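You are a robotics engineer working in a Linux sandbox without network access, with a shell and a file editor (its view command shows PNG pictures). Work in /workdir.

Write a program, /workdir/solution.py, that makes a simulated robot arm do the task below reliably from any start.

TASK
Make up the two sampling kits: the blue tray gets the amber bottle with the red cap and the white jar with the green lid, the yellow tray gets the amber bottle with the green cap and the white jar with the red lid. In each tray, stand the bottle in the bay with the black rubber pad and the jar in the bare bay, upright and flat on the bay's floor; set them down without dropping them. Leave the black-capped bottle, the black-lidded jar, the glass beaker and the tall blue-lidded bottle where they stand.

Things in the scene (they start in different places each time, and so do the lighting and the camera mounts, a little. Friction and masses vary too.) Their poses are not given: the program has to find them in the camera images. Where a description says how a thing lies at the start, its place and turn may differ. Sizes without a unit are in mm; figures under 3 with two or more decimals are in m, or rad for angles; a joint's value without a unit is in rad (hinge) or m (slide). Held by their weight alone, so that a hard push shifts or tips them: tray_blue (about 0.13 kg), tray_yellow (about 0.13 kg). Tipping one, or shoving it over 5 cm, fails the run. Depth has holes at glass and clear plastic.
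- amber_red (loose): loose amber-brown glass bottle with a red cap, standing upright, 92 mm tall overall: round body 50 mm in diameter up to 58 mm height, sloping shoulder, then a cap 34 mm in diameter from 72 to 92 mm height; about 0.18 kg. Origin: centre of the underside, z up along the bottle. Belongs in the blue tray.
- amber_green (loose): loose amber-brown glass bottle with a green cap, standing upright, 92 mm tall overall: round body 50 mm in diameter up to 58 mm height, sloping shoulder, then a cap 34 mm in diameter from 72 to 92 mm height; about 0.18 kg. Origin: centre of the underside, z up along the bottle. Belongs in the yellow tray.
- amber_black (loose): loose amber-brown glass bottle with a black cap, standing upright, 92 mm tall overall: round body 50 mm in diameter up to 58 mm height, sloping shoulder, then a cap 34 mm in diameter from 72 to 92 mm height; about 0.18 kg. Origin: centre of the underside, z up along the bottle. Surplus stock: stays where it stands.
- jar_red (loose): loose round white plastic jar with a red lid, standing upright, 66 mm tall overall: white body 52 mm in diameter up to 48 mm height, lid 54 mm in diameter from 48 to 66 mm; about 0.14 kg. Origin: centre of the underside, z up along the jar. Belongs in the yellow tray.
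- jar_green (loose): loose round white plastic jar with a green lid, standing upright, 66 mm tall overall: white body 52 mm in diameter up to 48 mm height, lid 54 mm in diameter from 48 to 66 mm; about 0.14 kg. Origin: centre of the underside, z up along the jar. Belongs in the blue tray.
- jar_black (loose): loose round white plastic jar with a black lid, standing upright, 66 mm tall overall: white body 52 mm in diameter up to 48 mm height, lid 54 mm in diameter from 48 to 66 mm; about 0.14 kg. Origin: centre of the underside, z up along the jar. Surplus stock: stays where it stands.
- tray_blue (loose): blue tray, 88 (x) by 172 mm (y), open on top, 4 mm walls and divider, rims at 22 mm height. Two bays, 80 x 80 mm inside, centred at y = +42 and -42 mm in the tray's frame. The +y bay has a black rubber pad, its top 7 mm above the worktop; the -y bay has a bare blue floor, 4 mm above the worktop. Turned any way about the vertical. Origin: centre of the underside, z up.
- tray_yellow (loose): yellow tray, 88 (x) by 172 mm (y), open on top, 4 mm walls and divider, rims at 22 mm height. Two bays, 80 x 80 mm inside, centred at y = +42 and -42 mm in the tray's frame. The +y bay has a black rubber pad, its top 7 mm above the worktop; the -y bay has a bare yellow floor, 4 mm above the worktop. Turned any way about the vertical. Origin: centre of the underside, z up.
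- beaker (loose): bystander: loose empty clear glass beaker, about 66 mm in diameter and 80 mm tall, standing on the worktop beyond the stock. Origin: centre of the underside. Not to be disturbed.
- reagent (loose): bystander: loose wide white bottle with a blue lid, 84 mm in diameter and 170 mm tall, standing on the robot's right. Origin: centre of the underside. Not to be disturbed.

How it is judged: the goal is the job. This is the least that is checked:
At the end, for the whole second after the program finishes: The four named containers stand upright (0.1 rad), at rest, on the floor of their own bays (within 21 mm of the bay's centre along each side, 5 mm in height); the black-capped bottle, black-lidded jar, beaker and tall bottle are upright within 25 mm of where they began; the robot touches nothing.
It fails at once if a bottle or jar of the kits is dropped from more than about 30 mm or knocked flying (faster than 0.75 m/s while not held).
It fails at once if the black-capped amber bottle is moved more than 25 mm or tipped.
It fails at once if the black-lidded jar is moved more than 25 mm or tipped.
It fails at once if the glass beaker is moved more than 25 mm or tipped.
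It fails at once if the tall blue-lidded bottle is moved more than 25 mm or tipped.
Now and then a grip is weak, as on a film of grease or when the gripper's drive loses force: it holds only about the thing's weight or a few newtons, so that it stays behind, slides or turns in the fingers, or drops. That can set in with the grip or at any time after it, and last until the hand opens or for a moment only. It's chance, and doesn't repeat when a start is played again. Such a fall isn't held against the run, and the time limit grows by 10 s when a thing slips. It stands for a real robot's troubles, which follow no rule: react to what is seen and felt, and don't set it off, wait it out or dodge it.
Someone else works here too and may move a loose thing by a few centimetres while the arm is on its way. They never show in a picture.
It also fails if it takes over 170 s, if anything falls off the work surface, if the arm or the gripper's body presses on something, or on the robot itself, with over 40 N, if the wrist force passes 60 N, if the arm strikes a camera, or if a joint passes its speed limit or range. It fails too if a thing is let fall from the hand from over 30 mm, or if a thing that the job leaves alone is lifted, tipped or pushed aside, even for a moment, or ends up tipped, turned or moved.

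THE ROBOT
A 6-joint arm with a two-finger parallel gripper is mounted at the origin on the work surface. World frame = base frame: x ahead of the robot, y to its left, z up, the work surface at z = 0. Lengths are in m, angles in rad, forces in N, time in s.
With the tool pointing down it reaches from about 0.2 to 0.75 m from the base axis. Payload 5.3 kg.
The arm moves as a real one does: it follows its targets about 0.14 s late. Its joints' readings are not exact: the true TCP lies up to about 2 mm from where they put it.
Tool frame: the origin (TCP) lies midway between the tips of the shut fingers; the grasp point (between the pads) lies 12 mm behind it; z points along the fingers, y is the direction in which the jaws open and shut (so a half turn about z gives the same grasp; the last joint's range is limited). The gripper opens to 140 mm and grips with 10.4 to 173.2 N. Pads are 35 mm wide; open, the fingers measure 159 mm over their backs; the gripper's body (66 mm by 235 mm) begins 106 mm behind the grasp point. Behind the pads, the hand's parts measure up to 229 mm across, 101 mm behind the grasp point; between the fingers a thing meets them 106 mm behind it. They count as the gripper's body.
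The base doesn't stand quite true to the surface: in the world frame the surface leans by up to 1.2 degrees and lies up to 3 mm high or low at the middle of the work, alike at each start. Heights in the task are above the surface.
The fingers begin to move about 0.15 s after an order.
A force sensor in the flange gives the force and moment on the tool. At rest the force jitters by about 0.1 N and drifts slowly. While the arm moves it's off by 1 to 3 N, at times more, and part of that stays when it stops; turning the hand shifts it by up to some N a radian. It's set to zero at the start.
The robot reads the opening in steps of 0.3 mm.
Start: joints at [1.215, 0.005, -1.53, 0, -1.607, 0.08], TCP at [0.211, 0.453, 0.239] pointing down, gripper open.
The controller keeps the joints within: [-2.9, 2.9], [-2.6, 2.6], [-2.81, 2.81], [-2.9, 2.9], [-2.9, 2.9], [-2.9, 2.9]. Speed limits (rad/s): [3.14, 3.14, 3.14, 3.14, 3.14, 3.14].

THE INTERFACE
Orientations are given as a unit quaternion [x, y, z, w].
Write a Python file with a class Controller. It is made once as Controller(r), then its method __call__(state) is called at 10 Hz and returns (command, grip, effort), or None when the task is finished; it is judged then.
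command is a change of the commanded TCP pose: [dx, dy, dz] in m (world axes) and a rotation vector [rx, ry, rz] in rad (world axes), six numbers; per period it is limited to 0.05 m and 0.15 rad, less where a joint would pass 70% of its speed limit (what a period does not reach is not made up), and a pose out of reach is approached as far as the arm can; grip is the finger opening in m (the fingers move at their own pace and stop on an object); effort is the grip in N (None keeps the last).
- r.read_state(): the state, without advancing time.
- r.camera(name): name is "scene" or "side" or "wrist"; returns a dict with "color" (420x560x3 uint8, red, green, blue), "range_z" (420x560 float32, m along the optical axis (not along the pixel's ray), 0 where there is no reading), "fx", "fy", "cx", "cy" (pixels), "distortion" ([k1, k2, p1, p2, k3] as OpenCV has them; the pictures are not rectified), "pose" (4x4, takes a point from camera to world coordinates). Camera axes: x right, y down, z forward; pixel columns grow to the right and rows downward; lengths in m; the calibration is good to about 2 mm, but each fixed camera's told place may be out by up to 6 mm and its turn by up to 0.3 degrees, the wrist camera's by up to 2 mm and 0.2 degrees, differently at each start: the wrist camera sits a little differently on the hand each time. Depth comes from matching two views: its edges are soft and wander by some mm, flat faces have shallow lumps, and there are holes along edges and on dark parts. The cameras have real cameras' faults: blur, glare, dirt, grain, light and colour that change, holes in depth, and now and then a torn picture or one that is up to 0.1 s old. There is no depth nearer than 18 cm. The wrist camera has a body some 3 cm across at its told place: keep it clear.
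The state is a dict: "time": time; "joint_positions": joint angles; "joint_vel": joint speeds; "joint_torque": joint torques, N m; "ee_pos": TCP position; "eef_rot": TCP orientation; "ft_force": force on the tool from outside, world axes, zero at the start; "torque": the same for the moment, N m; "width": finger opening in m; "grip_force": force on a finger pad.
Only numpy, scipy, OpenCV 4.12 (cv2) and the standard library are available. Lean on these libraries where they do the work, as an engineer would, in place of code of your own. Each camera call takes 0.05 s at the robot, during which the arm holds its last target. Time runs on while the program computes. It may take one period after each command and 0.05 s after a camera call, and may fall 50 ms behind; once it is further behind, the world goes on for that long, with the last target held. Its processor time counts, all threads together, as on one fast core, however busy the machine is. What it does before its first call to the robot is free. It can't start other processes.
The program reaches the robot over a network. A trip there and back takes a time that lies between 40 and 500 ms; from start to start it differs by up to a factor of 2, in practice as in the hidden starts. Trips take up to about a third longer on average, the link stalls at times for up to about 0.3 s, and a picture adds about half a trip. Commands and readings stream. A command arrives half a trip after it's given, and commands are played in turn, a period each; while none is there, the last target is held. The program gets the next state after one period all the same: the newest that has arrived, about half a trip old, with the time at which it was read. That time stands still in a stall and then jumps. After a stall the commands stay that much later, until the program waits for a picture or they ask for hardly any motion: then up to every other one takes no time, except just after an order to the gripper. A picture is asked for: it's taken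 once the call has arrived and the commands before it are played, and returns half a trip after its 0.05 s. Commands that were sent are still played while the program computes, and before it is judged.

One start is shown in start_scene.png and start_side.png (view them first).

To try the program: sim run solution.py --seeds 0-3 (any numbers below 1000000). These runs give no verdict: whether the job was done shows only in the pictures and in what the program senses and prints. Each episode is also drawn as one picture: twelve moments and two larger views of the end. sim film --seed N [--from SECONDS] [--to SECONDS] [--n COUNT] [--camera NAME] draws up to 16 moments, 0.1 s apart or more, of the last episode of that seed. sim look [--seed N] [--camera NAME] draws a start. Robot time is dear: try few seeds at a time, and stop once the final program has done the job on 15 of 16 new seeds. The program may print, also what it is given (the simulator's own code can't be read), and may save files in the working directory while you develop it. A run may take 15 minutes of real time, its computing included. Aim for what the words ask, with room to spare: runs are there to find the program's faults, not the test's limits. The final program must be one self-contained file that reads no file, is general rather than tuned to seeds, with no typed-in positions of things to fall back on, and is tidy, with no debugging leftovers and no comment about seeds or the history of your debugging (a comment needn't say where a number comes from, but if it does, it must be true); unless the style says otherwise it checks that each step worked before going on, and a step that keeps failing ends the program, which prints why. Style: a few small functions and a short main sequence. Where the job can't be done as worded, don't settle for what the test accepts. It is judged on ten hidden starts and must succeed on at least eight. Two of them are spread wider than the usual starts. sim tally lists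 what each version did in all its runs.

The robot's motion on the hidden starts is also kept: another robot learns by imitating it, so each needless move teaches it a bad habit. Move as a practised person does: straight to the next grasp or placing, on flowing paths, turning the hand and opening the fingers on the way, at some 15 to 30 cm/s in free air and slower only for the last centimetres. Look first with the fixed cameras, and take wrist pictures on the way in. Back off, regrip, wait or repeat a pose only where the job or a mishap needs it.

View /workdir/start_scene.png

View /workdir/start_side.png

```bash
cd /workdir; ls -la; sim --help; sim run --help; sim film --help; sim look --help; nproc; python3 -V
```

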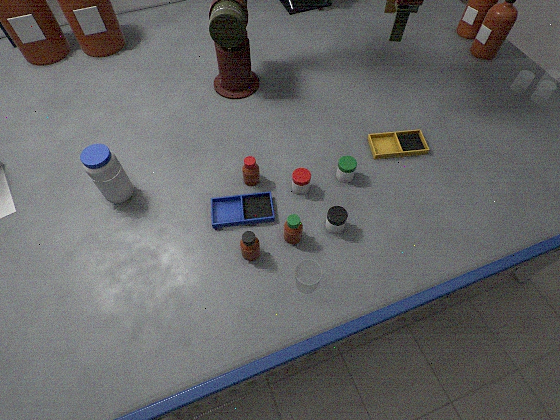

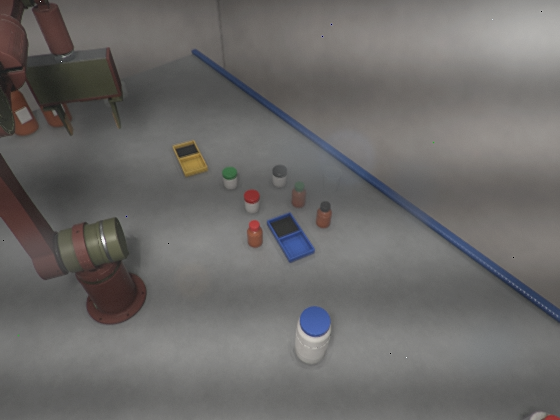

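```text
total 752
drwxr-xr-x  3 agent agent   4096 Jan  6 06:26 .
drwxr-xr-x 23 root  root    4096 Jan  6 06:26 ..
drwxr-xr-x  2 agent agent   4096 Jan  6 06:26 pics
-rw-r--r--  1 agent agent 492942 Jan  1  1970 start_scene.png
-rw-r--r--  1 agent agent 260489 Jan  1  1970 start_side.png
usage: sim [-h] {run,look,film,tally} ...

positional arguments:
  {run,look,film,tally}

options:
  -h, --help            show this help message and exit
usage: sim run [-h] [--seeds SEEDS] [--film] program

positional arguments:
  program

options:
  -h, --help     show this help message and exit
  --seeds SEEDS
  --film
usage: sim film [-h] [--seed SEED] [--from START] [--to STOP] [--n N]
                [--camera CAMERA]

options:
  -h, --help       show this help message and exit
  --seed SEED
  --from START
  --to STOP
  --n N
  --camera CAMERA
usage: sim look [-h] [--seed SEED] [--camera CAMERA]

options:
  -h, --help       show this help message and exit
  --seed SEED
  --camera CAMERA
4
Python 3.13.15
```

```bash
cd /workdir; ls pics; for s in 1 2 3; do sim look --seed $s; done; sim look --seed 1 --camera wrist; ls pics; sim tally; python3 -c "import cv2,scipy,numpy;print(cv2.__version__,scipy.__version__,numpy.__version__)"; python3 -c "import matplotlib"
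```

```text
picture: /workdir/pics/look_1.png
picture: /workdir/pics/look_2.png
picture: /workdir/pics/look_3.png
picture: /workdir/pics/look_4.png
look_1.png
look_2.png
look_3.png
look_4.png
no runs yet
4.12.0 1.16.1 2.3.5
Traceback (most recent call last):
  File "<string>", line 1, in <module>
    import matplotlib
ModuleNotFoundError: No module named 'matplotlib'
```

View /workdir/pics/look_1.png

View /workdir/pics/look_2.png

View /workdir/pics/look_3.png

View /workdir/pics/look_4.png

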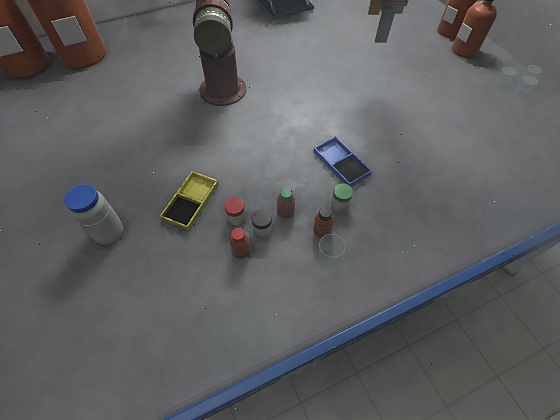

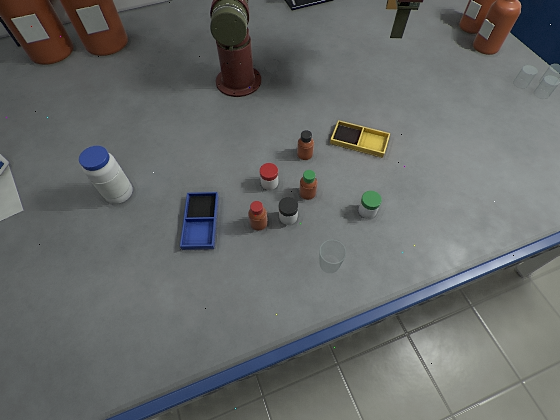

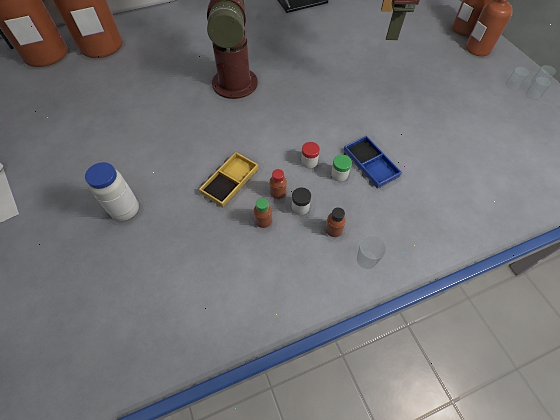

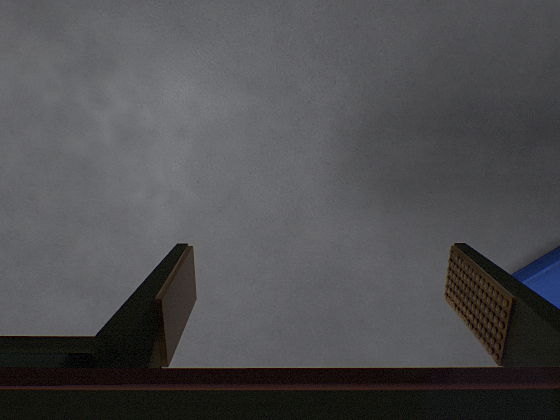

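```bash
cd /workdir; mkdir -p data; cat > probe.py <<'E'
import numpy as np, pickle, time, os
from scipy.spatial.transform import Rotation as R
class Controller:
    def __init__(s,r):
        s.r=r; s.log=[]; s.pics=[]; s.g=s.main(); s.st=None
    def __call__(s,st):
        s.st=st
        try: c=next(s.g)
        except StopIteration:
            pickle.dump((s.log,s.pics),open('/workdir/data/p_%d.pkl'%(time.time()*1000),'wb')); return None
        s.log.append((dict(st),c)); return c
    def pic(s,n):
        t0=s.r.read_state()['time']
        p=s.r.camera(n); st=s.r.read_state(); s.pics.append((n,p,st)); print(n,round(t0,2),round(st['time'],2))
    def go(s,p,yaw,n,w):
        d=(np.array(p)-s.p); s.p=np.array(p)
        u=np.linspace(0,1,n+1); u=np.diff(10*u**3-15*u**4+6*u**5)
        for k in u: yield (list(d*k)+[0,0,yaw*k],w,None)
    def main(s):
        print(s.st)
        s.p=np.array(s.st['ee_pos'])
        for n in ['scene','side','scene','side','wrist']: s.pic(n)
        yield from s.go([0.42,0.15,0.26],-0.6,18,0.08)
        s.pic('wrist')
        yield from s.go([0.45,0.0,0.20],-0.6,12,0.08)
        for i in range(8): yield ([0]*6,0.08,None)
        s.pic('wrist'); s.pic('scene'); s.pic('side')
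        yield from s.go([0.45,0.0,0.14],0,8,0.0)
        for i in range(10): yield ([0]*6,0.0,None)
        s.pic('wrist')
        for i in range(10): yield ([0]*6,0.08,None)
E
sim run probe.py --seeds 0-3; ls data
```

```text
seed 0: ran (10.61 s)
  peaks (forces smoothed over 0.04 s; joint_speed as a share of its limit): {'wrist_N': 1.71, 'joint_speed': 0.27}
  printed:
    {'time': 0.0, 'joint_positions': array([ 1.21520274e+00,  5.60200259e-03, -1.53024465e+00,  1.70942997e-04,
           -1.60669648e+00,  8.01951565e-02]), 'joint_vel': array([ 0.00154808, -0.0009533 , -0.00247803, -0.00107864, -0.00301852,
            0.00038854]), 'joint_torque': array([-2.40388149e-01, -2.88154090e+01,  2.83329257e+01, -1.69596956e+00,
           -4.05888338e-02,  3.09554792e-03]), 'ee_pos': array([0.21089098, 0.45305853, 0.23802777]), 'eef_rot': array([ 8.43243661e-01,  5.37531298e-01, -4.30529417e-04,  2.18619383e-04]), 'ft_force': array([0., 0., 0.]), 'torque': array([-8.67642838e-05, -1.22080119e-03,  7.38475337e-04]), 'grip_force': 0.0, 'width': 0.14041499999999998}
    scene 0.0 0.18
    side 0.18 0.45
    scene 0.45 0.68
    side 0.68 0.97
    wrist 0.97 1.22
    wrist 3.02 3.27
    wrist 5.28 5.58
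    scene 5.58 5.83
    side 5.83 6.09
    wrist 7.89 8.17
seed 1: ran (10.82 s)
  peaks (forces smoothed over 0.04 s; joint_speed as a share of its limit): {'wrist_N': 1.94, 'joint_speed': 0.27}
  printed:
    {'time': 0.0, 'joint_positions': array([ 1.21520498e+00,  5.60405890e-03, -1.53024778e+00,  1.68709573e-04,
           -1.60669585e+00,  8.02010914e-02]), 'joint_vel': array([-3.29533278e-04,  3.70285559e-04, -2.07756536e-03, -6.16123375e-05,
            2.20627602e-03,  2.75765390e-03]), 'joint_torque': array([-2.38664408e-01, -2.88258324e+01,  2.83368598e+01, -1.69478910e+00,
           -3.18050331e-02,  7.31824204e-03]), 'ee_pos': array([0.2108905 , 0.45305768, 0.23802532]), 'eef_rot': array([ 8.43244673e-01,  5.37529707e-01, -4.31670060e-04,  2.20884241e-04]), 'ft_force': array([0., 0., 0.]), 'torque': array([0.01414978, 0.00943264, 0.00533179]), 'grip_force': 0.0, 'width': 0.14041499999999998}
    scene 0.0 0.19
    side 0.19 0.49
    scene 0.49 0.77
    side 0.77 1.02
    wrist 1.02 1.3
    wrist 3.09 3.42
    wrist 5.42 5.69
    scene 5.69 5.98
    side 5.98 6.23
    wrist 8.04 8.36
seed 2: ran (11.42 s)
  peaks (forces smoothed over 0.04 s; joint_speed as a share of its limit): {'wrist_N': 1.94, 'joint_speed': 0.27}
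  printed:
    {'time': 0.0, 'joint_positions': array([ 1.21520800e+00,  5.60413570e-03, -1.53024634e+00,  1.70733759e-04,
           -1.60669829e+00,  8.02028915e-02]), 'joint_vel': array([-0.00066813, -0.00132493,  0.00196765,  0.00103103,  0.00089065,
           -0.00160794]), 'joint_torque': array([-2.40359593e-01, -2.88328392e+01,  2.83326150e+01, -1.69612803e+00,
           -3.98675660e-02, -5.80984543e-03]), 'ee_pos': array([0.21088816, 0.4530582 , 0.23802588]), 'eef_rot': array([ 8.43244326e-01,  5.37530252e-01, -4.32708382e-04,  2.20402942e-04]), 'ft_force': array([0., 0., 0.]), 'torque': array([-0.00021722,  0.00205565,  0.00155016]), 'grip_force': 0.0, 'width': 0.14041499999999998}
    scene 0.0 0.28
    side 0.28 0.6
    scene 0.6 0.92
    side 0.92 1.24
    wrist 1.24 1.56
    wrist 3.36 3.68
    wrist 5.68 6.0
    scene 6.0 6.38
    side 6.38 6.72
    wrist 8.52 8.87
seed 3: ran (11.93 s)
  peaks (forces smoothed over 0.04 s; joint_speed as a share of its limit): {'wrist_N': 1.96, 'joint_speed': 0.27}; upsets: ['amber_red was moved 25 mm at 4.7 s']
  printed:
    {'time': 0.0, 'joint_positions': array([ 1.21520582e+00,  5.60373197e-03, -1.53024858e+00,  1.70478771e-04,
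           -1.60669283e+00,  8.01999091e-02]), 'joint_vel': array([-0.00111527,  0.00124827,  0.00053816,  0.00157152, -0.00129094,
           -0.00097032]), 'joint_torque': array([-2.47012532e-01, -2.88446112e+01,  2.83308243e+01, -1.68721018e+00,
           -3.61165798e-02, -1.22391889e-03]), 'ee_pos': array([0.21088974, 0.45305904, 0.23802498]), 'eef_rot': array([ 8.43244112e-01,  5.37530588e-01, -4.31187183e-04,  2.19410237e-04]), 'ft_force': array([0., 0., 0.]), 'torque': array([-0.01113934,  0.00174473,  0.0084918 ]), 'grip_force': 0.0, 'width': 0.14041499999999998}
    scene 0.0 0.26
    side 0.26 0.67
    scene 0.67 1.02
    side 1.02 1.38
    wrist 1.38 1.73
    wrist 3.54 3.95
    wrist 5.93 6.37
    scene 6.37 6.74
    side 6.74 7.12
    wrist 8.9 9.36
seed 0 drawn, picture: /workdir/pics/film_4_0.png
seed 1 drawn, picture: /workdir/pics/film_4_1.png
seed 2 drawn, picture: /workdir/pics/film_4_2.png
seed 3 drawn, picture: /workdir/pics/film_4_3.png
4 run
p_1799216831074.pkl
p_1799216831482.pkl
p_1799216831513.pkl
p_1799216831713.pkl
```

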